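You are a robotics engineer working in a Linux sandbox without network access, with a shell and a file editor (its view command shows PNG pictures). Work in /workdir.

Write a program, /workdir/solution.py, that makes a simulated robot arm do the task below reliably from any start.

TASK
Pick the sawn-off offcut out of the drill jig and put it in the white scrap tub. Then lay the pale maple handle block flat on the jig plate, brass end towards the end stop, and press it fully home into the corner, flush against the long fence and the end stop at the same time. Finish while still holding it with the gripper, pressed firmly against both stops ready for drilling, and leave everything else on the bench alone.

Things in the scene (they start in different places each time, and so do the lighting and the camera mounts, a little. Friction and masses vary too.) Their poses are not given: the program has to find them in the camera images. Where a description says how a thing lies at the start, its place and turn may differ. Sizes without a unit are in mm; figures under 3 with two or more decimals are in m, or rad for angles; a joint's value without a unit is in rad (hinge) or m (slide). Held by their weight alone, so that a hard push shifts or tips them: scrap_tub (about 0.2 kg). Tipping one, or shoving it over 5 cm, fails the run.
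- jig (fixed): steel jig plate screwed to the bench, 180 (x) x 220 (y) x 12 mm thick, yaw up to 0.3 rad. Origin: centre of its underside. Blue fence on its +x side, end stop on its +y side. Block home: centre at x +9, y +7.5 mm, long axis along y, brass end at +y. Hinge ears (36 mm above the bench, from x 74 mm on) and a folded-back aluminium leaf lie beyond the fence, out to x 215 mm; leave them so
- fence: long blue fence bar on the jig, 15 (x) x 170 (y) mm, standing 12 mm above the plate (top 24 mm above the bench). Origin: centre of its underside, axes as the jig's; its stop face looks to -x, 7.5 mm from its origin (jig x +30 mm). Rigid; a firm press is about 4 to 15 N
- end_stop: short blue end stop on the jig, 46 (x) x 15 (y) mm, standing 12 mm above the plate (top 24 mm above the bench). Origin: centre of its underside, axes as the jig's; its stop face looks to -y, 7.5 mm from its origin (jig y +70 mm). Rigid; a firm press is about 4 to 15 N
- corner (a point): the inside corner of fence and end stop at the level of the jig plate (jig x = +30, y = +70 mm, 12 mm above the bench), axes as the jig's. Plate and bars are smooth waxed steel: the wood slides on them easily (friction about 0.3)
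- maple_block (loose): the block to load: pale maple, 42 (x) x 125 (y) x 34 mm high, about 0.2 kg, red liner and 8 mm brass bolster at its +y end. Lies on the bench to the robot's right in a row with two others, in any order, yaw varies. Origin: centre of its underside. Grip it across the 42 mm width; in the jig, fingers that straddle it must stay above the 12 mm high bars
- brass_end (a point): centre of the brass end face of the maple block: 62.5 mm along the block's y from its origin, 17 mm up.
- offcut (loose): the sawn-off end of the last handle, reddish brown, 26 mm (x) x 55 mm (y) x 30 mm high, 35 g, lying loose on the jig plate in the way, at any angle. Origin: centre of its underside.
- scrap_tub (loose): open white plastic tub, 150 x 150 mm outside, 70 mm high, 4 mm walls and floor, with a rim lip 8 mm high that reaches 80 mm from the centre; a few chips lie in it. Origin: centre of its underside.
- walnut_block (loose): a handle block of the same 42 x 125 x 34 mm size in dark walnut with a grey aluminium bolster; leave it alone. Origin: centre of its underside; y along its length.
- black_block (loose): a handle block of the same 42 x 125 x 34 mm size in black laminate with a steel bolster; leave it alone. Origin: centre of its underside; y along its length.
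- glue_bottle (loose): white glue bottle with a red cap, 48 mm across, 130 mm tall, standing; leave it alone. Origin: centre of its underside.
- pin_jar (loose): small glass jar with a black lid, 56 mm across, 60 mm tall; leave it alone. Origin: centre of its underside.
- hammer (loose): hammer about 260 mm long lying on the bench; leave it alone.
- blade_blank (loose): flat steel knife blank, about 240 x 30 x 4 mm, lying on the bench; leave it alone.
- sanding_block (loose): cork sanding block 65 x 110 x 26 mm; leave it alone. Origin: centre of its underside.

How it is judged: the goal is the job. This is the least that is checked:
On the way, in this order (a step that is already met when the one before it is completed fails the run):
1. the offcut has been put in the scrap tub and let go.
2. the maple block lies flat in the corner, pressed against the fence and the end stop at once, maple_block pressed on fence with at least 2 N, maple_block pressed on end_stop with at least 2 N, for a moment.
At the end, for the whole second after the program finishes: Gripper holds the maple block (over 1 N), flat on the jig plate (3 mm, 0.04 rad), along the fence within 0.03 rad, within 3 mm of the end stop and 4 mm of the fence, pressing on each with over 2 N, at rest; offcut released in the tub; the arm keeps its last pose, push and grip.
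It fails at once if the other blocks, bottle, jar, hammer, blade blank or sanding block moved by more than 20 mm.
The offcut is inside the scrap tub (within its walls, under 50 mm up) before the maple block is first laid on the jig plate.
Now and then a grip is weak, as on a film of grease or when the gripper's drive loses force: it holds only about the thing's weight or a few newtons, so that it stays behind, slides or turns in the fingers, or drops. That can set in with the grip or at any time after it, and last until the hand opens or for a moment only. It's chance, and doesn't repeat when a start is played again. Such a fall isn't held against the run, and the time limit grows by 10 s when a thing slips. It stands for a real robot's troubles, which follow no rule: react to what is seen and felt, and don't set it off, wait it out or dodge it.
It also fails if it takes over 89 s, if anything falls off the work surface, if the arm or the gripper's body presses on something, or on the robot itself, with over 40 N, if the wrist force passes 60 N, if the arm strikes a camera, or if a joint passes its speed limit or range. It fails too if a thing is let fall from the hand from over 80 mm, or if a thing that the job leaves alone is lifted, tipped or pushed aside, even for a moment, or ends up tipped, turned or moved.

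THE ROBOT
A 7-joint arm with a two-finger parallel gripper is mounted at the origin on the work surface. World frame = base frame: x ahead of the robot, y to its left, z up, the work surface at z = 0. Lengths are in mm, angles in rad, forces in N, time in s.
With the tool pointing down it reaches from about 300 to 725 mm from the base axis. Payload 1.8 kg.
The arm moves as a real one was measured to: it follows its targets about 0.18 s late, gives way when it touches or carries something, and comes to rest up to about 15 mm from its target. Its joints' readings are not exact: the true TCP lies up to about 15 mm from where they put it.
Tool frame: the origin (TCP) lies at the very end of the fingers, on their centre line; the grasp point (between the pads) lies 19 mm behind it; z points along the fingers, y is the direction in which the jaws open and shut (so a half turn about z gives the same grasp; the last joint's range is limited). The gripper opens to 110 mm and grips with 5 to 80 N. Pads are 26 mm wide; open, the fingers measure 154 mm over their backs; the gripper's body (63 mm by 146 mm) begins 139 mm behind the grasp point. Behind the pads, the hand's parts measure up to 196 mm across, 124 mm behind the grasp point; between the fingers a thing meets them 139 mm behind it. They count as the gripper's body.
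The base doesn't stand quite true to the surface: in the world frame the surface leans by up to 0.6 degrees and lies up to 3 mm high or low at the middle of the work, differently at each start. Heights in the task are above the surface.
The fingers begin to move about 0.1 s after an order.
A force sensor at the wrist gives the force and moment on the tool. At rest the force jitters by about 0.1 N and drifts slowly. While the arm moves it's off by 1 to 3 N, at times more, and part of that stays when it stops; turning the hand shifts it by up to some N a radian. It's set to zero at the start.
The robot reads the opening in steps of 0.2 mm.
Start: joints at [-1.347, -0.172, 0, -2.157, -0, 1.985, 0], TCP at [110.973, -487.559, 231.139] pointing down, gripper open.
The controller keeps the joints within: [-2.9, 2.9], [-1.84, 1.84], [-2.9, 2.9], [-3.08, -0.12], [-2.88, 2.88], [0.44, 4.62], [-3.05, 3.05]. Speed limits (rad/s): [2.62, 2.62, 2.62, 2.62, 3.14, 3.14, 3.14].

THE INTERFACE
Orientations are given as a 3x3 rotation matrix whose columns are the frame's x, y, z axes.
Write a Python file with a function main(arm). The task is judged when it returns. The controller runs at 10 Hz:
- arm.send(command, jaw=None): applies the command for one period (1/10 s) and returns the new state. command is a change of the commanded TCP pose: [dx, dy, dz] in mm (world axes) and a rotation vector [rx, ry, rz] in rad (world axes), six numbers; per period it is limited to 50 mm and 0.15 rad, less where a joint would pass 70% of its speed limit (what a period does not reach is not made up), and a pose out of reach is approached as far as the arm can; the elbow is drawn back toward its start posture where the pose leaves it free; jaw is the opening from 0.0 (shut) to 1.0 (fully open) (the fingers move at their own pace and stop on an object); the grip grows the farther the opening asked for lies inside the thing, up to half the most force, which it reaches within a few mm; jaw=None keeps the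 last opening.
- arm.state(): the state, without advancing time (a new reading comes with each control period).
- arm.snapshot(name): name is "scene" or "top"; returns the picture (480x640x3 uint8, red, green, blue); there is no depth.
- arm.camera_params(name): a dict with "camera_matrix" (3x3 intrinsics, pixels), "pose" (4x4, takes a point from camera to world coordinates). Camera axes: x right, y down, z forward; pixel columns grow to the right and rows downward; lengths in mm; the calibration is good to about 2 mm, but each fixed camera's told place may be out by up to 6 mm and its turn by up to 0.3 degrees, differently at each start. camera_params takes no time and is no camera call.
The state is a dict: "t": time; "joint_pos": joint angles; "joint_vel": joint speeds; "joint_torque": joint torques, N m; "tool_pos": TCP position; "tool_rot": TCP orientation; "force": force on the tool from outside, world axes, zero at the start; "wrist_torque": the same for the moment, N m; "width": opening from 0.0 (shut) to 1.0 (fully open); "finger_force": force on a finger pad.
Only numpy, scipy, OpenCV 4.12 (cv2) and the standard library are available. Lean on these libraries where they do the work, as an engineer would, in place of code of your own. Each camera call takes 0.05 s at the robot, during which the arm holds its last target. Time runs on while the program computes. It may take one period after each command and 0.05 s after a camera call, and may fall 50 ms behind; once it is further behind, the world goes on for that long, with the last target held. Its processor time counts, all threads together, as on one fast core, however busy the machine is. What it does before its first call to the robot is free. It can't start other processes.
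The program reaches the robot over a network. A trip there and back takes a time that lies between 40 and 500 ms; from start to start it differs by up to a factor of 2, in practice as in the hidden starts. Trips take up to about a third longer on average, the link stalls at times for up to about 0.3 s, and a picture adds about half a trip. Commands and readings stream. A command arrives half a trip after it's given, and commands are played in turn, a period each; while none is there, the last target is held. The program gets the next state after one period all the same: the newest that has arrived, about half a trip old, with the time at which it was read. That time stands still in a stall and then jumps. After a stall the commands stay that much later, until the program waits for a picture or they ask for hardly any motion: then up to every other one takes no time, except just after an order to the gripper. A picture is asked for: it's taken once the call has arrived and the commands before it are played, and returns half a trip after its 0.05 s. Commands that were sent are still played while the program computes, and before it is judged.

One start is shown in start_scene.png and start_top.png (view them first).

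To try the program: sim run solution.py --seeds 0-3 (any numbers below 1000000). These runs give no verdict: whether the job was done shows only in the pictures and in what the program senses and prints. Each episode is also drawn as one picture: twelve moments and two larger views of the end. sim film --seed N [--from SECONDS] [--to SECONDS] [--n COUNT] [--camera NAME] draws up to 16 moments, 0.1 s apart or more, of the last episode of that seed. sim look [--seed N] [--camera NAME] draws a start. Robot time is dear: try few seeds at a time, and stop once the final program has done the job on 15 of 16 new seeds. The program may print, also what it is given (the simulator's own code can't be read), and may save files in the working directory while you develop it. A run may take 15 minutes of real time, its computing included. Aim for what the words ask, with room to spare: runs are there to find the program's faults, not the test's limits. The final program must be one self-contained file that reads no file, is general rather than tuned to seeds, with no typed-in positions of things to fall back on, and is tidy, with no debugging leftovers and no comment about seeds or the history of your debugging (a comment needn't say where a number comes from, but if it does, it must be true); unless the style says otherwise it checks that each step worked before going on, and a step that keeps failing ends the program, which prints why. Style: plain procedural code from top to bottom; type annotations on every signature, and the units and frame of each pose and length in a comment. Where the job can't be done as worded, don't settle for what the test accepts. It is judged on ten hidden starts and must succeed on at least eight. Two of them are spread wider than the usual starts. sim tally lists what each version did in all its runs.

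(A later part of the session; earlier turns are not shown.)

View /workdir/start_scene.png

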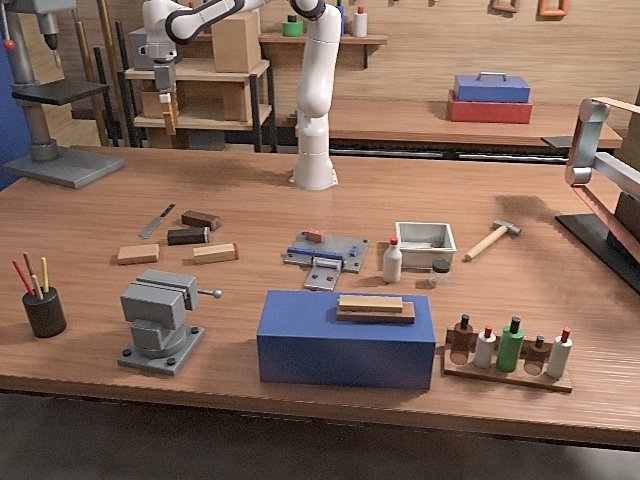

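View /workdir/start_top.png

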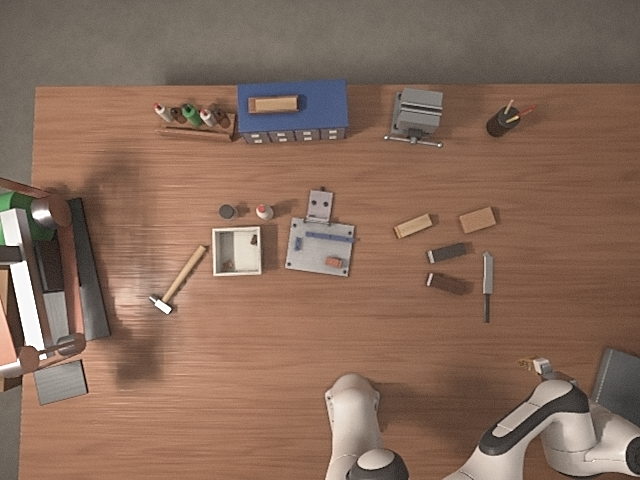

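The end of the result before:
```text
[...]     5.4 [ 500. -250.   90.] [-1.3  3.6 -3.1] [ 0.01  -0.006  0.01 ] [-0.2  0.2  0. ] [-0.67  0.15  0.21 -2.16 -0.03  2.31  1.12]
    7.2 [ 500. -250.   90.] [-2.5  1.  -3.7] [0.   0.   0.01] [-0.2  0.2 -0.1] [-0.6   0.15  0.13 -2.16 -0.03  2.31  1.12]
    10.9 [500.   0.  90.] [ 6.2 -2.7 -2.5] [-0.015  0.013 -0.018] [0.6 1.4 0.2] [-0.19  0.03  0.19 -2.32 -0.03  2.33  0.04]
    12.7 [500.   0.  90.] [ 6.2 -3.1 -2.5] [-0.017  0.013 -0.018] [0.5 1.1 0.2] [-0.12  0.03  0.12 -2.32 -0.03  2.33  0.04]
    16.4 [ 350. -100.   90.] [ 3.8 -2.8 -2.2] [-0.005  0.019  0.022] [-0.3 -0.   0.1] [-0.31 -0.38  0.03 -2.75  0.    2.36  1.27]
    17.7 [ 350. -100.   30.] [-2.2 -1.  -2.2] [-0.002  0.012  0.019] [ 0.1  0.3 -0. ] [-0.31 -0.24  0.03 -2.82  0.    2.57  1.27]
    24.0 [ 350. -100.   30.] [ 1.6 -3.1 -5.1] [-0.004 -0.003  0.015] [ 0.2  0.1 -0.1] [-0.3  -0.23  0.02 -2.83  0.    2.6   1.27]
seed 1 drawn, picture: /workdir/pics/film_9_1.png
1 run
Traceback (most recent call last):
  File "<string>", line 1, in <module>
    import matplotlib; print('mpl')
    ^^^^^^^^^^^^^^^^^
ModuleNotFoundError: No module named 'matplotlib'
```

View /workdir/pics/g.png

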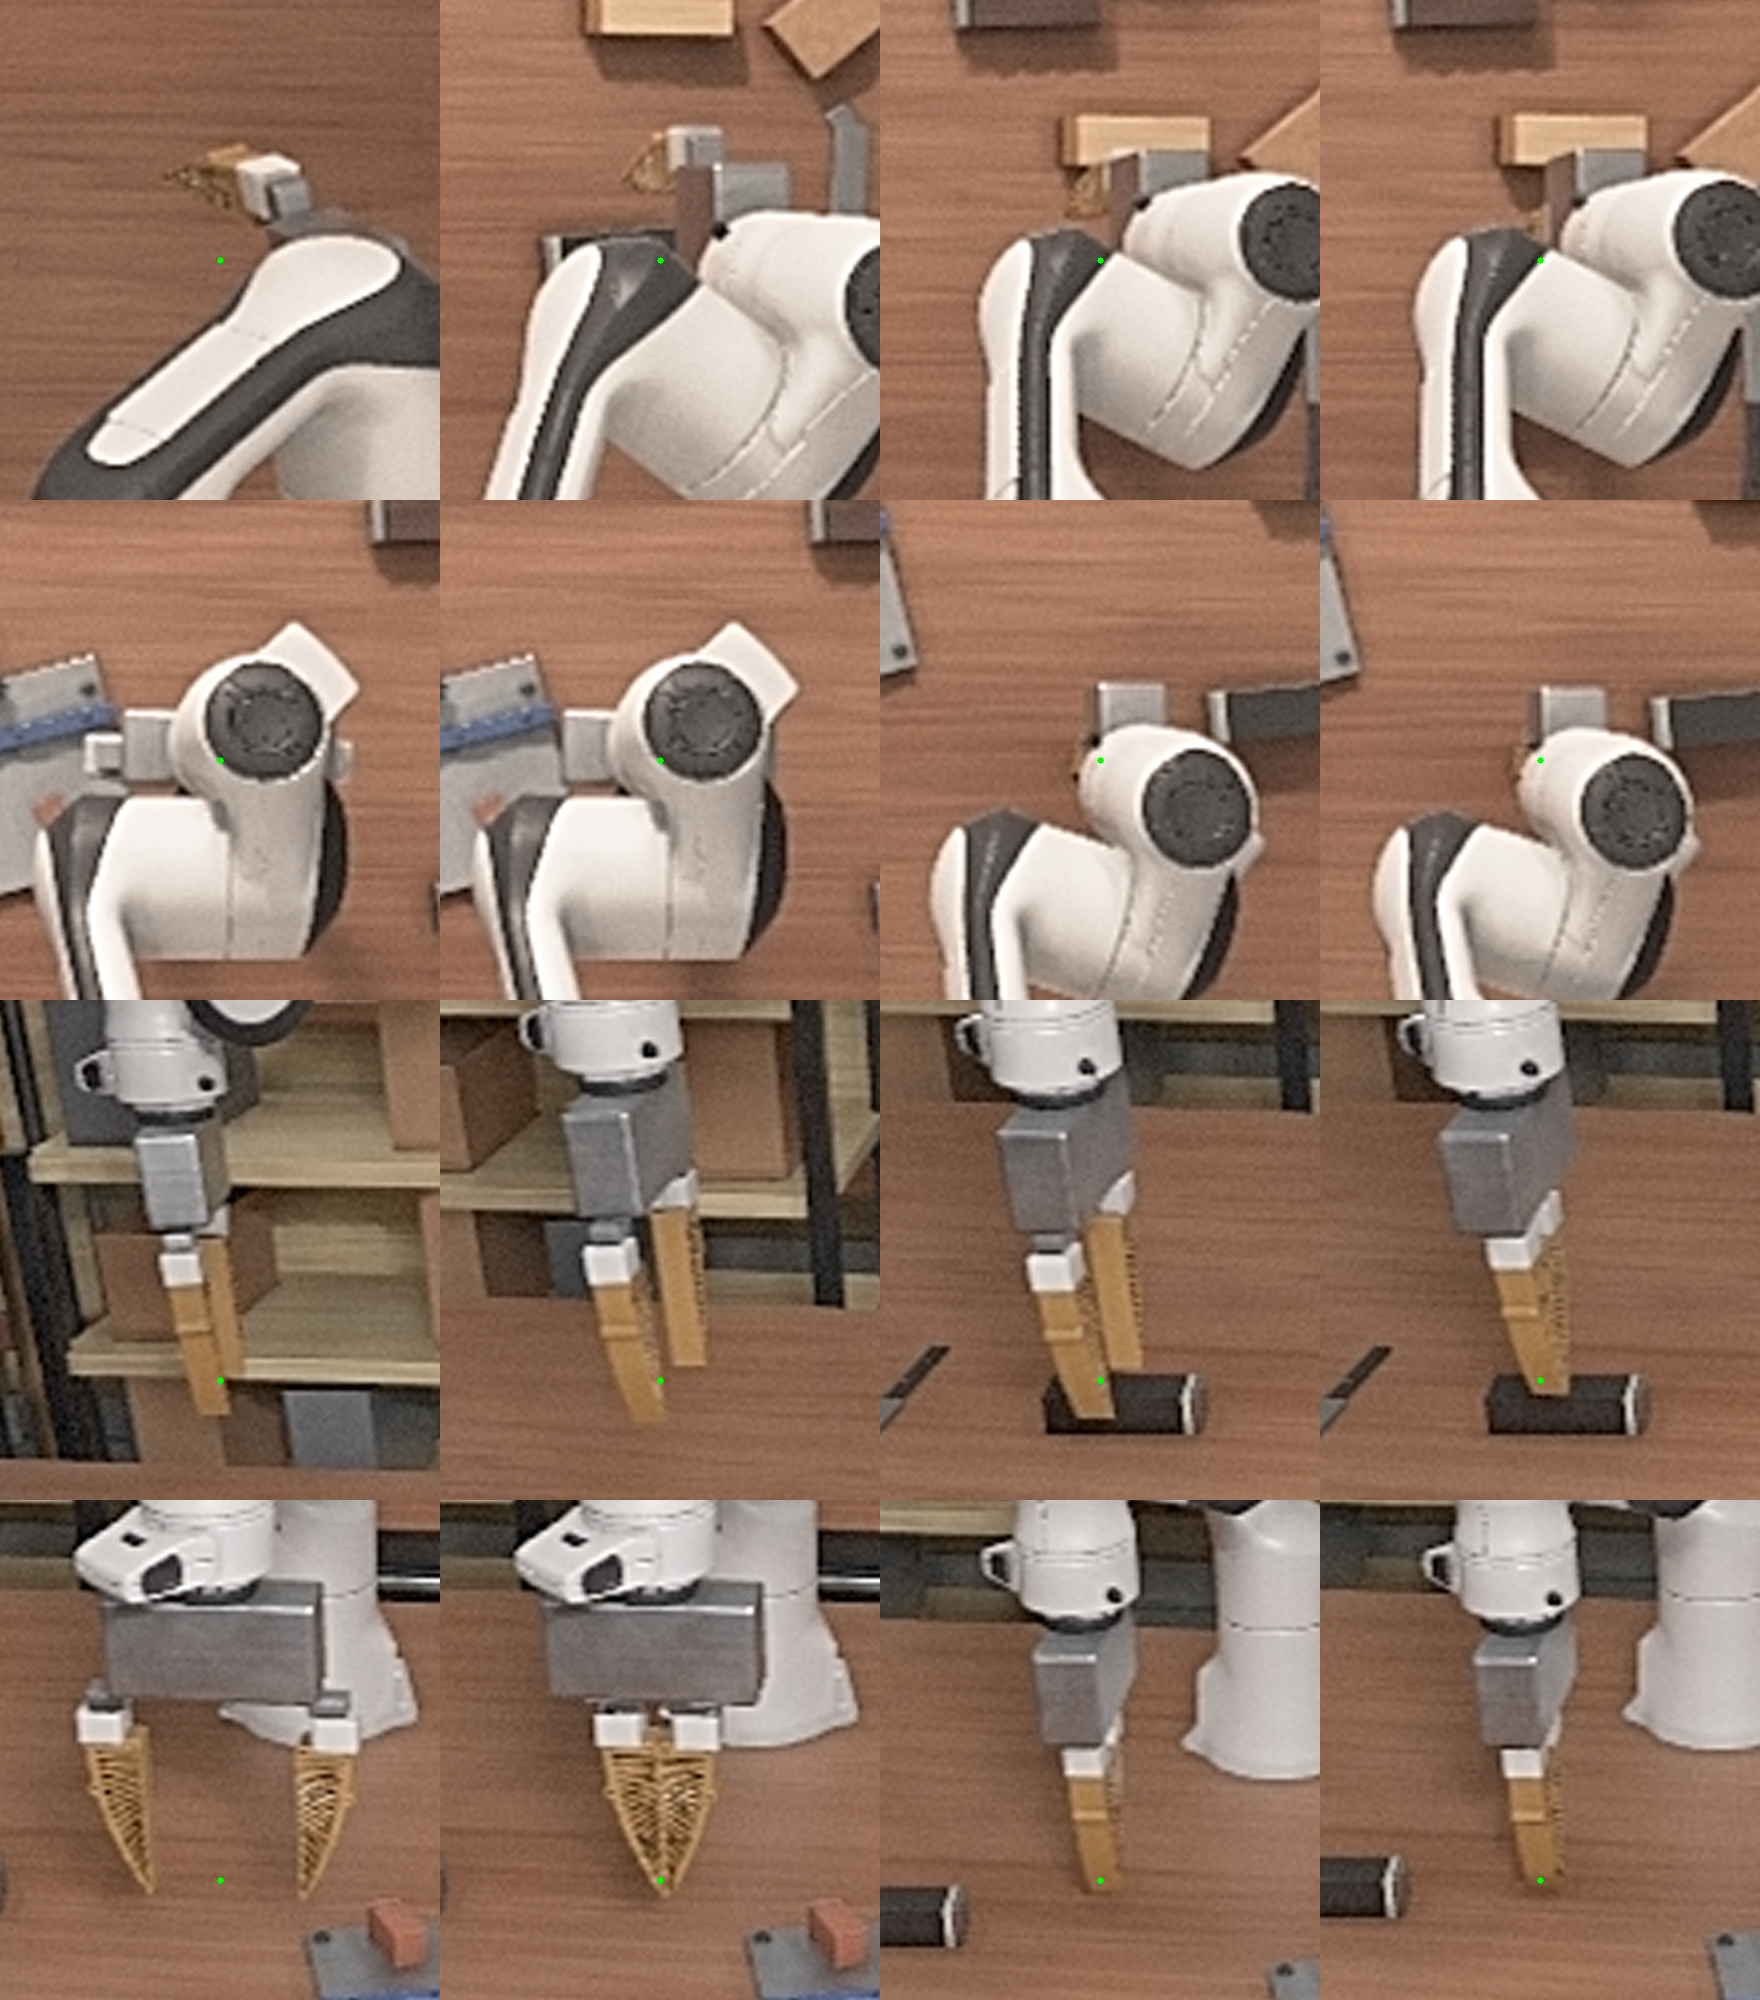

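```bash
cd /workdir; python3 - <<'E'
import pickle,numpy as np
from scipy.spatial.transform import Rotation as Rot
np.set_printoptions(suppress=True,precision=2,linewidth=200)
log,pics,ct,cs=pickle.load(open('/workdir/data/e1.pkl','rb'))
for i,(P,R,s) in enumerate(log):
    if 15<i<60 or (s['t']>17 and (s['t']<23 or i%2==0)) : print('%.2f'%s['t'],P,s['tool_pos']-P,s['force'],s['wrist_torque'],'%.2f %.1f'%(s['width'],s['finger_force']))
E
```

```text
2.10 [ 397.42 -252.12  200.29] [-37.78 -30.77   8.35] [ 0.27  0.87 -0.2 ] [ 0.04 -0.14 -0.  ] 1.00 0.0
2.19 [ 400. -250.  200.] [-28.57 -20.57   7.02] [ 1.95  2.58 -0.77] [ 0.06 -0.14 -0.01] 1.00 0.0
2.29 [ 400. -250.  200.] [-18.63  -9.87   4.54] [1.74 1.25 1.05] [ 0.08 -0.14 -0.  ] 1.00 0.0
2.40 [ 400. -250.  200.] [-11.68  -2.22   1.88] [0.82 0.02 1.  ] [ 0.08 -0.15 -0.  ] 1.00 0.0
2.48 [ 400. -250.  200.] [-8.85  0.86  0.32] [ 0.76  0.56 -0.52] [ 0.05 -0.13 -0.01] 1.00 0.0
2.58 [ 400. -250.  200.] [-7.46  2.34 -0.65] [ 0.28  0.71 -0.13] [ 0.02 -0.11 -0.  ] 1.00 0.0
2.68 [ 400. -250.  200.] [-7.24  2.44 -0.8 ] [-0.04 -0.18  0.13] [-0.02 -0.08 -0.  ] 1.00 0.0
2.79 [ 400. -250.  200.] [-7.24  2.28 -0.54] [-0.36  0.11  0.25] [-0.03 -0.05 -0.01] 1.00 0.0
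2.89 [ 400. -250.  200.] [-7.    2.53 -0.27] [-0.44  0.13  0.11] [-0.05 -0.05 -0.01] 1.00 0.0
2.98 [ 400. -250.  200.] [-6.57  3.11 -0.11] [-0.57 -0.04 -0.01] [-0.05 -0.04 -0.01] 1.00 0.0
3.09 [ 400. -250.  200.] [-5.99  3.98 -0.01] [-0.34  0.12 -0.31] [-0.05 -0.05 -0.01] 1.00 0.0
3.19 [ 400. -250.  200.] [-5.48  4.77  0.02] [ 0.13 -0.06 -0.33] [-0.05 -0.04  0.  ] 1.00 0.0
3.77 [ 405.54 -250.    193.91] [-10.14   6.06   5.9 ] [-0.06  0.25 -0.09] [-0.06 -0.05 -0.  ] 1.00 0.0
3.88 [ 419.83 -250.    178.19] [-24.4   6.1  21.6] [-0.27  0.23 -0.04] [-0.05 -0.01  0.  ] 1.00 0.0
3.98 [ 439.36 -250.    156.71] [-42.71   5.88  42.27] [-1.31  0.35  0.36] [-0.05  0.07 -0.01] 0.85 0.0
4.08 [ 460.64 -250.    133.29] [-59.43   5.37  61.76] [-1.44  0.72  1.27] [-0.04  0.1   0.  ] 0.72 0.0
4.19 [ 480.17 -250.    111.81] [-66.24   4.68  70.35] [-1.77 -0.56  1.08] [-0.03  0.08 -0.  ] 0.70 0.0
4.28 [ 494.46 -250.     96.09] [-66.4    4.35  69.79] [-0.26  0.4   0.58] [-0.03  0.06 -0.01] 0.70 0.0
4.35 [ 500. -250.   90.] [-59.96   4.28  61.59] [ 1.1  -0.83  2.  ] [-0.03  0.02 -0.  ] 0.70 0.0
4.48 [ 500. -250.   90.] [-35.17   5.29  30.88] [0.3  0.76 0.46] [-0.05 -0.1   0.  ] 0.70 0.0
4.58 [ 500. -250.   90.] [-20.94   6.98  12.26] [ 2.14 -0.33  0.5 ] [-0.05 -0.17 -0.  ] 0.70 0.0
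4.67 [ 500. -250.   90.] [-11.46   8.7   -0.58] [ 1.98 -0.69 -2.45] [-0.04 -0.21 -0.  ] 0.70 0.0
4.78 [ 500. -250.   90.] [-6.24  9.08 -6.57] [ 0.67 -0.11 -0.77] [-0.06 -0.14 -0.01] 0.70 0.0
4.88 [ 500. -250.   90.] [-3.98  7.36 -5.72] [0.06 0.09 0.57] [-0.07 -0.02  0.  ] 0.70 0.0
4.98 [ 500. -250.   90.] [-1.95  5.22 -3.7 ] [-0.48 -0.71  0.82] [-0.09 -0.07  0.  ] 0.70 0.0
5.08 [ 500. -250.   90.] [-1.12  4.17 -2.87] [-0.35  0.34  0.18] [-0.08 -0.06 -0.01] 0.70 0.0
5.18 [ 500. -250.   90.] [-1.07  3.83 -2.83] [-0.07  0.32  0.47] [-0.07 -0.05 -0.01] 0.70 0.0
5.28 [ 500. -250.   90.] [-1.2   3.73 -2.97] [0.11 0.29 0.19] [-0.06 -0.06 -0.  ] 0.70 0.0
5.38 [ 500. -250.   90.] [-1.34  3.58 -3.11] [-0.21  0.21  0.04] [-0.06 -0.05  0.  ] 0.70 0.0
6.00 [ 500. -250.   90.] [-1.74  2.87 -3.43] [-0.5   0.01  0.26] [-0.05 -0.06 -0.01] 0.70 0.0
6.10 [ 500. -250.   90.] [-1.75  2.85 -3.43] [-0.36  0.21  0.27] [-0.04 -0.06 -0.01] 0.70 0.0
6.20 [ 500. -250.   90.] [-1.81  2.7  -3.44] [-0.5   0.34  0.23] [-0.05 -0.05 -0.01] 0.52 0.0
6.29 [ 500. -250.   90.] [-1.88  2.54 -3.48] [-0.38  0.2   0.11] [-0.05 -0.05 -0.  ] 0.20 0.0
6.38 [ 500. -250.   90.] [-1.94  2.39 -3.51] [-0.6   0.24 -0.04] [-0.04 -0.06 -0.01] 0.03 0.0
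6.47 [ 500. -250.   90.] [-2.    2.23 -3.54] [-0.21  0.19 -0.03] [-0.05 -0.05 -0.01] 0.00 0.0
6.60 [ 500. -250.   90.] [-2.09  2.   -3.59] [-0.1   0.3  -0.07] [-0.05 -0.07 -0.  ] 0.00 0.0
6.70 [ 500. -250.   90.] [-2.16  1.82 -3.62] [-0.38 -0.09  0.29] [-0.04 -0.06 -0.  ] 0.00 0.0
6.79 [ 500. -250.   90.] [-2.22  1.64 -3.64] [-0.11  0.23 -0.03] [-0.05 -0.07  0.  ] 0.00 0.0
6.90 [ 500. -250.   90.] [-2.29  1.45 -3.67] [-0.02  0.3  -0.03] [-0.04 -0.07 -0.01] 0.00 0.0
6.99 [ 500. -250.   90.] [-2.35  1.3  -3.69] [0.13 0.33 0.07] [-0.04 -0.07  0.  ] 0.00 0.0
7.09 [ 500. -250.   90.] [-2.41  1.12 -3.71] [0.12 0.22 0.04] [-0.04 -0.07 -0.  ] 0.00 0.0
7.18 [ 500. -250.   90.] [-2.48  0.98 -3.74] [-0.21  0.17 -0.06] [-0.04 -0.07  0.  ] 0.00 0.0
7.76 [ 500.  -248.5   90. ] [-2.64 -1.   -3.8 ] [-0.15 -0.02  0.21] [-0.03 -0.07 -0.01] 0.00 0.0
7.89 [ 500.   -244.18   90.  ] [-2.64 -5.33 -3.79] [-0.14  0.05  0.19] [-0.04 -0.07 -0.  ] 0.00 0.0
17.12 [ 350. -100.   30.] [-1.97 -0.78  3.8 ] [-0.33  0.29 -1.64] [ 0.01 -0.05  0.  ] 0.00 0.0
17.22 [ 350. -100.   30.] [-2.76 -0.52 -1.62] [ 0.03  0.3  -1.43] [-0.01 -0.11  0.  ] 0.00 0.0
17.30 [ 350. -100.   30.] [-2.66 -0.62 -2.31] [-0.16 -0.14  0.22] [-0.01 -0.07 -0.  ] 0.00 0.0
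17.42 [ 350. -100.   30.] [-2.28 -0.8  -2.21] [ 0.05 -0.04 -0.05] [-0.01 -0.12  0.  ] 0.00 0.0
17.52 [ 350. -100.   30.] [-2.19 -0.88 -2.18] [ 0.17  0.03 -0.04] [-0.01 -0.11 -0.  ] 0.00 0.0
17.62 [ 350. -100.   30.] [-2.19 -0.94 -2.18] [-0.02  0.16 -0.06] [-0.   -0.11 -0.  ] 0.00 0.0
17.72 [ 350. -100.   30.] [-2.21 -1.01 -2.18] [ 0.13  0.26 -0.04] [-0.01 -0.11  0.  ] 0.00 0.0
18.31 [ 350.  -100.    28.5] [-2.27 -1.23 -0.67] [0.01 0.11 0.12] [-0.01 -0.11 -0.  ] 0.00 0.0
18.42 [ 350. -100.   27.] [-2.27 -1.23  0.82] [-0.11  0.17  0.11] [-0.01 -0.11  0.  ] 0.00 0.0
18.53 [ 350.  -100.    25.5] [-2.11 -1.28  2.37] [-0.26  0.18  0.5 ] [-0.01 -0.11  0.  ] 0.00 0.0
18.62 [ 350. -100.   24.] [-1.7  -1.43  3.97] [-0.14 -0.1  -0.06] [-0.02 -0.1  -0.  ] 0.00 0.0
18.72 [ 350.  -100.    22.5] [-1.2  -1.62  5.61] [ 0.05 -0.31  0.13] [-0.  -0.1  0. ] 0.00 0.0
18.82 [ 350. -100.   21.] [-0.61 -1.86  7.15] [ 0.11 -0.02  0.22] [-0.01 -0.1   0.01] 0.00 0.0
18.91 [ 350.  -100.    19.5] [-0.23 -2.    8.27] [ 0.1  -0.38  0.17] [-0.01 -0.1   0.  ] 0.00 0.0
19.02 [ 350. -100.   18.] [ 0.08 -2.11  8.65] [-0.17 -0.17  0.34] [-0.01 -0.09  0.  ] 0.00 0.0
19.12 [ 350.  -100.    16.5] [ 0.24 -2.17  8.69] [-0.26 -0.38 -0.19] [-0.01 -0.1  -0.  ] 0.00 0.0
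19.23 [ 350. -100.   15.] [ 0.34 -2.21  8.41] [ 0.22 -0.16  0.38] [-0.01 -0.1   0.  ] 0.00 0.0
19.32 [ 350.  -100.    13.5] [ 0.45 -2.25  8.28] [ 0.18 -0.4   0.18] [-0.01 -0.1   0.  ] 0.00 0.0
19.43 [ 350. -100.   12.] [ 0.53 -2.3   8.26] [ 0.45 -0.14  0.24] [-0.01 -0.1   0.  ] 0.00 0.0
19.52 [ 350.  -100.    10.5] [ 0.65 -2.34  8.47] [-0.1   0.1   0.16] [-0.01 -0.1  -0.  ] 0.00 0.0
19.62 [ 350. -100.    9.] [ 0.81 -2.4   8.6 ] [-0.46  0.02  0.36] [-0.01 -0.1   0.  ] 0.00 0.0
19.73 [ 350.  -100.     7.5] [ 0.91 -2.44  8.53] [-0.35 -0.06  0.2 ] [-0.01 -0.09 -0.  ] 0.00 0.0
19.82 [ 350. -100.    6.] [ 0.94 -2.46  8.65] [ 0.34 -0.38  0.18] [-0.01 -0.09 -0.  ] 0.00 0.0
19.92 [ 350.  -100.     4.5] [ 0.95 -2.47  8.62] [-0.02 -0.18  0.39] [-0.02 -0.1  -0.  ] 0.00 0.0
20.02 [ 350. -100.    3.] [ 0.95 -2.48  8.46] [-0.24  0.07 -0.09] [-0.01 -0.1  -0.  ] 0.00 0.0
20.10 [ 350.  -100.     1.5] [ 0.95 -2.49  8.81] [-0.38  0.33 -0.32] [-0.01 -0.09 -0.  ] 0.00 0.0
20.21 [ 350. -100.    0.] [ 0.96 -2.51  8.67] [-0.23  0.5   0.45] [-0.01 -0.1  -0.  ] 0.00 0.0
20.32 [ 350.  -100.    -1.5] [ 0.98 -2.52  8.4 ] [ 0.12 -0.08 -0.08] [-0.01 -0.09 -0.  ] 0.00 0.0
20.43 [ 350. -100.   -3.] [ 0.98 -2.53  8.39] [ 0.56  0.57 -0.49] [-0.01 -0.1  -0.  ] 0.00 0.0
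20.52 [ 350.  -100.    -4.5] [ 1.01 -2.54  8.38] [0.12 0.21 0.39] [-0.01 -0.1   0.01] 0.00 0.0
20.60 [ 350. -100.   -6.] [ 1.16 -2.58  9.08] [-2.01  0.55  6.84] [0.28 0.6  0.  ] 0.00 3.6
20.73 [ 350.  -100.    -7.5] [ 1.16 -2.58 10.57] [-2.06  0.36  7.36] [0.27 0.67 0.02] 0.00 3.4
20.82 [ 350. -100.   -9.] [ 1.19 -2.59 12.08] [-2.16  0.46  7.27] [0.29 0.71 0.01] 0.00 3.4
20.92 [ 350.  -100.   -10.5] [ 1.21 -2.59 13.52] [-2.68  0.5   8.11] [0.33 0.83 0.01] 0.00 3.9
21.02 [ 350. -100.  -12.] [ 1.24 -2.58 14.91] [-3.05  0.92 10.16] [0.4  1.06 0.02] 0.00 4.9
21.13 [ 350.  -100.   -13.5] [ 1.28 -2.58 16.32] [-3.73  1.1  11.76] [0.47 1.26 0.02] 0.00 5.7
21.23 [ 350. -100.  -15.] [ 1.3  -2.58 17.75] [-4.18  1.05 12.98] [0.52 1.43 0.01] 0.00 6.4
21.32 [ 350. -100.  -15.] [ 1.33 -2.58 17.67] [-4.66  1.38 14.76] [0.58 1.62 0.02] 0.00 7.2
21.43 [ 350. -100.  -15.] [ 1.35 -2.58 17.59] [-5.18  1.55 16.51] [0.65 1.82 0.02] 0.00 8.0
21.52 [ 350. -100.  -15.] [ 1.36 -2.57 17.54] [-5.67  1.72 17.43] [0.68 1.93 0.02] 0.00 8.5
21.62 [ 350. -100.  -15.] [ 1.36 -2.58 17.54] [-5.68  1.79 17.5 ] [0.68 1.94 0.02] 0.00 8.5
21.72 [ 350. -100.  -15.] [ 1.37 -2.57 17.55] [-5.63  1.69 17.44] [0.68 1.95 0.02] 0.00 8.5
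21.82 [ 350. -100.  -15.] [ 1.36 -2.57 17.54] [-5.51  1.73 17.49] [0.68 1.95 0.02] 0.00 8.5
21.91 [ 350. -100.  -15.] [ 1.36 -2.57 17.54] [-5.67  1.64 17.33] [0.68 1.95 0.02] 0.00 8.5
22.02 [ 350. -100.  -15.] [ 1.36 -2.57 17.54] [-5.67  1.72 17.35] [0.68 1.94 0.02] 0.00 8.5
22.13 [ 350. -100.  -15.] [ 1.37 -2.57 17.55] [-5.59  1.77 17.37] [0.67 1.95 0.02] 0.00 8.5
22.23 [ 350. -100.  -15.] [ 1.37 -2.57 17.55] [-5.53  1.62 17.49] [0.67 1.95 0.02] 0.00 8.5
22.82 [ 350.   -100.     -3.33] [ 1.37 -2.57  5.88] [-5.61  1.65 17.39] [0.66 1.96 0.02] 0.00 8.5
22.92 [ 350.   -100.     18.33] [  1.37  -2.57 -15.78] [-5.64  1.66 17.43] [0.65 1.95 0.02] 0.00 8.5
23.03 [ 350. -100.   30.] [  1.48  -2.6  -27.27] [-5.32  1.72 14.14] [0.61 1.86 0.01] 0.00 7.0
23.23 [ 350. -100.   30.] [  0.26  -2.44 -21.77] [ 0.53 -0.31 -0.79] [-0.01 -0.09  0.  ] 0.00 0.0
23.42 [ 350. -100.   30.] [ 1.08 -2.9  -9.23] [-0.23  0.55  0.54] [-0.   -0.08  0.01] 0.00 0.0
23.62 [ 350. -100.   30.] [ 1.85 -3.09 -5.03] [ 0.04 -0.    0.17] [-0.   -0.09  0.  ] 0.00 0.0
23.82 [ 350. -100.   30.] [ 1.65 -3.07 -5.08] [ 0.26  0.01 -0.1 ] [-0.01 -0.08  0.  ] 0.00 0.0
24.03 [ 350. -100.   30.] [ 1.63 -3.05 -5.08] [ 0.23  0.12 -0.1 ] [ 0.   -0.08 -0.  ] 0.00 0.0
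24.23 [ 352. -100.   30.] [-0.36 -3.03 -5.08] [ 0.07  0.16 -0.03] [-0.   -0.07 -0.  ] 0.00 0.0
24.43 [ 354. -100.   30.] [-2.32 -2.88 -5.08] [ 0.14  0.02 -0.18] [-0.01 -0.07  0.  ] 0.00 0.0
24.62 [ 356. -100.   30.] [-4.2  -2.46 -5.08] [ 0.05  0.18 -0.22] [-0.   -0.08  0.01] 0.00 0.0
24.82 [ 358. -100.   30.] [-5.32 -2.17 -4.65] [-0.13  0.27 -0.16] [-0.   -0.07 -0.01] 0.00 0.0
25.02 [ 360. -100.   30.] [-5.37 -2.21 -3.58] [ 0.35 -0.08  0.04] [-0.01 -0.06 -0.  ] 0.00 0.0
25.23 [ 362. -100.   30.] [-5.35 -2.27 -2.46] [-0.16  0.11  0.31] [-0.   -0.05 -0.  ] 0.00 0.0
25.43 [ 364. -100.   30.] [-5.6  -2.25 -1.4 ] [-0.49  0.11  0.25] [-0.01 -0.05 -0.01] 0.00 0.0
25.62 [ 366. -100.   30.] [-5.97 -2.2  -0.38] [ 0.03  0.13 -0.12] [-0.   -0.05 -0.  ] 0.00 0.0
25.83 [ 368. -100.   30.] [-6.   -2.15  0.13] [0.11 0.21 0.5 ] [ 0.   -0.04 -0.  ] 0.00 0.0
26.03 [ 370. -100.   30.] [-6.07 -2.12  0.08] [ 0.12 -0.28  0.21] [-0.   -0.05  0.01] 0.00 0.0
26.23 [ 370. -100.   30.] [-4.15 -2.1   0.02] [ 0.21  0.16 -0.12] [ 0.   -0.04 -0.01] 0.00 0.0
26.43 [ 370. -100.   30.] [-2.73 -2.06 -0.1 ] [-0.08 -0.11 -0.07] [-0.01 -0.05 -0.  ] 0.00 0.0
26.63 [ 370. -100.   30.] [-2.54 -1.99 -0.27] [-0.14 -0.07 -0.  ] [-0.   -0.05 -0.  ] 0.00 0.0
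26.80 [ 368. -100.   30.] [-0.54 -1.91 -0.28] [-0.23 -0.23  0.15] [-0.01 -0.05 -0.  ] 0.00 0.0
27.02 [ 366. -100.   30.] [ 1.27 -1.84 -0.34] [-0.06  0.01  0.08] [ 0.01 -0.05  0.  ] 0.00 0.0
27.23 [ 364. -100.   30.] [ 2.75 -1.96 -0.46] [-0.06 -0.14 -0.13] [-0.   -0.06  0.  ] 0.00 0.0
27.43 [ 362. -100.   30.] [ 4.15 -2.18 -0.6 ] [0.02 0.11 0.01] [-0.   -0.06 -0.  ] 0.00 0.0
27.62 [ 360. -100.   30.] [ 5.53 -2.39 -0.74] [ 0.05 -0.01  0.19] [-0.   -0.06  0.01] 0.00 0.0
27.82 [ 358. -100.   30.] [ 6.92 -2.58 -0.88] [-0.25  0.14  0.51] [-0.01 -0.06 -0.01] 0.00 0.0
28.02 [ 356. -100.   30.] [ 8.3  -2.77 -1.02] [0.13 0.34 0.16] [-0.01 -0.06  0.  ] 0.00 0.0
28.23 [ 354. -100.   30.] [ 9.66 -2.94 -1.18] [0.5  0.18 0.21] [-0.01 -0.07  0.  ] 0.00 0.0
28.43 [ 352. -100.   30.] [10.35 -2.91 -1.89] [ 0.09 -0.56  0.17] [-0.01 -0.07 -0.01] 0.00 0.0
28.62 [ 350. -100.   30.] [10.47 -2.7  -2.96] [-0.12 -0.13  0.09] [-0.02 -0.08 -0.  ] 0.00 0.0
28.82 [ 350. -100.   30.] [ 8.49 -2.49 -4.06] [0.13 0.22 0.02] [-0.02 -0.09  0.  ] 0.00 0.0
29.02 [ 350. -100.   30.] [ 7.08 -2.33 -4.83] [ 0.4   0.15 -0.07] [-0.02 -0.09  0.  ] 0.00 0.0
29.23 [ 350. -100.   30.] [ 6.93 -2.3  -4.85] [0.1  0.42 0.  ] [-0.02 -0.09 -0.01] 0.00 0.0
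29.43 [350. -98.  30.] [ 6.99 -4.32 -4.78] [0.2  0.24 0.09] [-0.01 -0.1   0.  ] 0.00 0.0
29.62 [350. -96.  30.] [ 6.89 -6.3  -4.79] [0.34 0.17 0.11] [-0.02 -0.09  0.01] 0.00 0.0
29.82 [350. -94.  30.] [ 6.6  -7.65 -4.85] [ 0.05 -0.04  0.08] [-0.03 -0.09  0.  ] 0.00 0.0
30.02 [350. -92.  30.] [ 6.44 -8.26 -4.85] [0.29 0.04 0.14] [-0.02 -0.09  0.  ] 0.00 0.0
30.21 [350. -90.  30.] [ 6.3  -8.83 -4.84] [-0.06  0.24 -0.18] [-0.02 -0.1  -0.  ] 0.00 0.0
30.42 [350. -88.  30.] [ 6.2  -9.14 -4.83] [ 0.43  0.28 -0.11] [-0.02 -0.09  0.01] 0.00 0.0
30.62 [350. -86.  30.] [ 6.13 -9.45 -4.82] [ 0.18 -0.14  0.49] [-0.01 -0.09 -0.  ] 0.00 0.0
30.82 [350. -84.  30.] [ 6.06 -9.68 -4.82] [ 0.1  -0.26  0.06] [-0.02 -0.09  0.  ] 0.00 0.0
31.02 [350. -82.  30.] [ 6.03 -9.95 -4.82] [ 0.02 -0.5  -0.22] [-0.02 -0.09  0.  ] 0.00 0.0
31.22 [350. -80.  30.] [  6.03 -10.02  -4.82] [-0.23  0.04  0.33] [-0.02 -0.1  -0.  ] 0.00 0.0
31.43 [350. -80.  30.] [ 6.02 -8.03 -4.82] [-0.2  -0.38  0.74] [-0.02 -0.09  0.  ] 0.00 0.0
31.62 [350. -80.  30.] [ 6.01 -6.58 -4.8 ] [-0.21  0.04 -0.  ] [-0.   -0.1  -0.01] 0.00 0.0
31.81 [350. -80.  30.] [ 5.99 -6.37 -4.75] [-0.33 -0.03 -0.  ] [-0.01 -0.09 -0.  ] 0.00 0.0
32.02 [350. -82.  30.] [ 5.99 -4.36 -4.75] [-0.31  0.02  0.04] [-0.01 -0.09 -0.  ] 0.00 0.0
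32.23 [350. -84.  30.] [ 5.99 -2.33 -4.75] [-0.32 -0.09  0.11] [-0.02 -0.09  0.  ] 0.00 0.0
32.42 [350. -86.  30.] [ 5.99 -0.33 -4.75] [-0.3  -0.03  0.11] [-0.02 -0.1  -0.01] 0.00 0.0
32.62 [350. -88.  30.] [ 5.99  1.67 -4.75] [-0.35 -0.01  0.1 ] [-0.02 -0.1  -0.  ] 0.00 0.0
32.83 [350. -90.  30.] [ 5.84  3.07 -4.76] [-0.25 -0.03  0.2 ] [-0.01 -0.1  -0.  ] 0.00 0.0
33.02 [350. -92.  30.] [ 5.59  4.03 -4.75] [-0.53  0.04  0.49] [-0.03 -0.09 -0.  ] 0.00 0.0
33.23 [350. -94.  30.] [ 5.3   4.88 -4.75] [-0.16 -0.16  0.63] [-0.02 -0.1  -0.  ] 0.00 0.0
33.39 [350. -96.  30.] [ 5.09  5.99 -4.74] [-0.09 -0.13 -0.31] [-0.03 -0.09 -0.  ] 0.00 0.0
33.62 [350. -98.  30.] [ 4.77  6.73 -4.75] [-0.19  0.21  0.19] [-0.03 -0.09 -0.  ] 0.00 0.0
33.81 [ 350. -100.   30.] [ 4.41  7.39 -4.75] [ 0.04  0.39 -0.12] [-0.02 -0.09 -0.01] 0.00 0.0
34.02 [ 350. -100.   30.] [ 4.    5.81 -4.75] [-0.03 -0.53 -0.06] [-0.02 -0.09 -0.  ] 0.00 0.0
34.23 [ 350. -100.   30.] [ 3.7   4.7  -4.75] [-0.32 -0.03  0.2 ] [-0.03 -0.09  0.  ] 0.00 0.0
34.42 [ 350. -100.   30.] [ 3.68  4.59 -4.75] [-0.02  0.03  0.19] [-0.03 -0.09  0.  ] 0.00 0.0
34.62 [ 350. -100.   32.] [ 3.67  4.6  -6.75] [-0.09  0.15  0.35] [-0.03 -0.09 -0.  ] 0.00 0.0
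34.82 [ 350. -100.   34.] [ 3.67  4.58 -8.75] [ 0.   -0.02  0.17] [-0.03 -0.1   0.  ] 0.00 0.0
35.02 [ 350. -100.   36.] [  4.16   4.41 -10.13] [-0.38 -0.68  0.18] [-0.03 -0.08 -0.01] 0.00 0.0
35.21 [ 350. -100.   38.] [  5.02   4.15 -10.6 ] [-0.28 -0.03  0.16] [-0.03 -0.09 -0.  ] 0.00 0.0
35.42 [ 350. -100.   40.] [  4.95   4.14 -10.48] [0.29 0.36 0.35] [-0.03 -0.08 -0.01] 0.00 0.0
35.62 [ 350. -100.   42.] [  4.7    4.17 -10.49] [-0.07 -0.28  0.05] [-0.02 -0.08 -0.  ] 0.00 0.0
35.83 [ 350. -100.   44.] [  4.43   4.22 -10.59] [0.   0.39 0.08] [-0.03 -0.07  0.  ] 0.00 0.0
36.02 [ 350. -100.   46.] [  4.14   4.28 -10.72] [-0.34 -0.15 -0.1 ] [-0.03 -0.08 -0.  ] 0.00 0.0
36.19 [ 350. -100.   48.] [  3.89   4.33 -11.17] [-0.54 -0.02  0.09] [-0.03 -0.07 -0.  ] 0.00 0.0
36.41 [ 350. -100.   50.] [  3.57   4.39 -11.15] [ 0.26 -0.5   0.07] [-0.03 -0.08  0.  ] 0.00 0.0
36.62 [ 350. -100.   50.] [ 3.25  4.46 -9.22] [-0.16 -0.06 -0.14] [-0.02 -0.08  0.01] 0.00 0.0
36.83 [ 350. -100.   50.] [ 3.11  4.47 -7.54] [-0.33 -0.23 -0.35] [-0.03 -0.07  0.  ] 0.00 0.0
37.02 [ 350. -100.   50.] [ 3.13  4.43 -7.17] [-0.05 -0.3   0.22] [-0.03 -0.07 -0.  ] 0.00 0.0
37.23 [ 350. -100.   48.] [ 3.09  4.38 -5.18] [-0.06 -0.25  0.23] [-0.03 -0.07  0.01] 0.00 0.0
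37.42 [ 350. -100.   46.] [ 3.08  4.34 -3.18] [-0.   -0.05  0.11] [-0.03 -0.08 -0.  ] 0.00 0.0
37.61 [ 350. -100.   44.] [ 3.06  4.29 -1.18] [ 0.02 -0.06  0.13] [-0.03 -0.07  0.  ] 0.00 0.0
37.81 [ 350. -100.   42.] [3.05 4.24 0.82] [ 0.02 -0.11  0.17] [-0.02 -0.07 -0.01] 0.00 0.0
38.02 [ 350. -100.   40.] [3.04 4.19 2.82] [-0.08 -0.17  0.04] [-0.03 -0.07  0.  ] 0.00 0.0
38.21 [ 350. -100.   38.] [3.02 4.15 4.82] [ 0.07 -0.13  0.1 ] [-0.03 -0.08  0.  ] 0.00 0.0
38.42 [ 350. -100.   36.] [2.65 4.2  6.35] [0.12 0.1  0.12] [-0.03 -0.09  0.  ] 0.00 0.0
38.62 [ 350. -100.   34.] [1.54 4.46 6.82] [0.29 0.13 0.05] [-0.03 -0.08  0.01] 0.00 0.0
38.83 [ 350. -100.   32.] [1.42 4.45 6.86] [0.38 0.06 0.47] [-0.03 -0.09 -0.  ] 0.00 0.0
38.92 [ 350. -100.   30.] [1.52 4.4  7.96] [-0.22  0.02  0.19] [-0.04 -0.08  0.01] 0.00 0.0
39.22 [ 350. -100.   30.] [1.91 4.23 5.04] [-0.26  0.38  0.45] [-0.04 -0.1  -0.  ] 0.00 0.0
39.42 [ 350. -100.   30.] [1.96 4.2  3.75] [-0.25  0.15  0.1 ] [-0.04 -0.09 -0.  ] 0.00 0.0
39.61 [ 350. -100.   30.] [2.   4.16 3.14] [0.1  0.11 0.4 ] [-0.04 -0.1  -0.  ] 0.00 0.0
```

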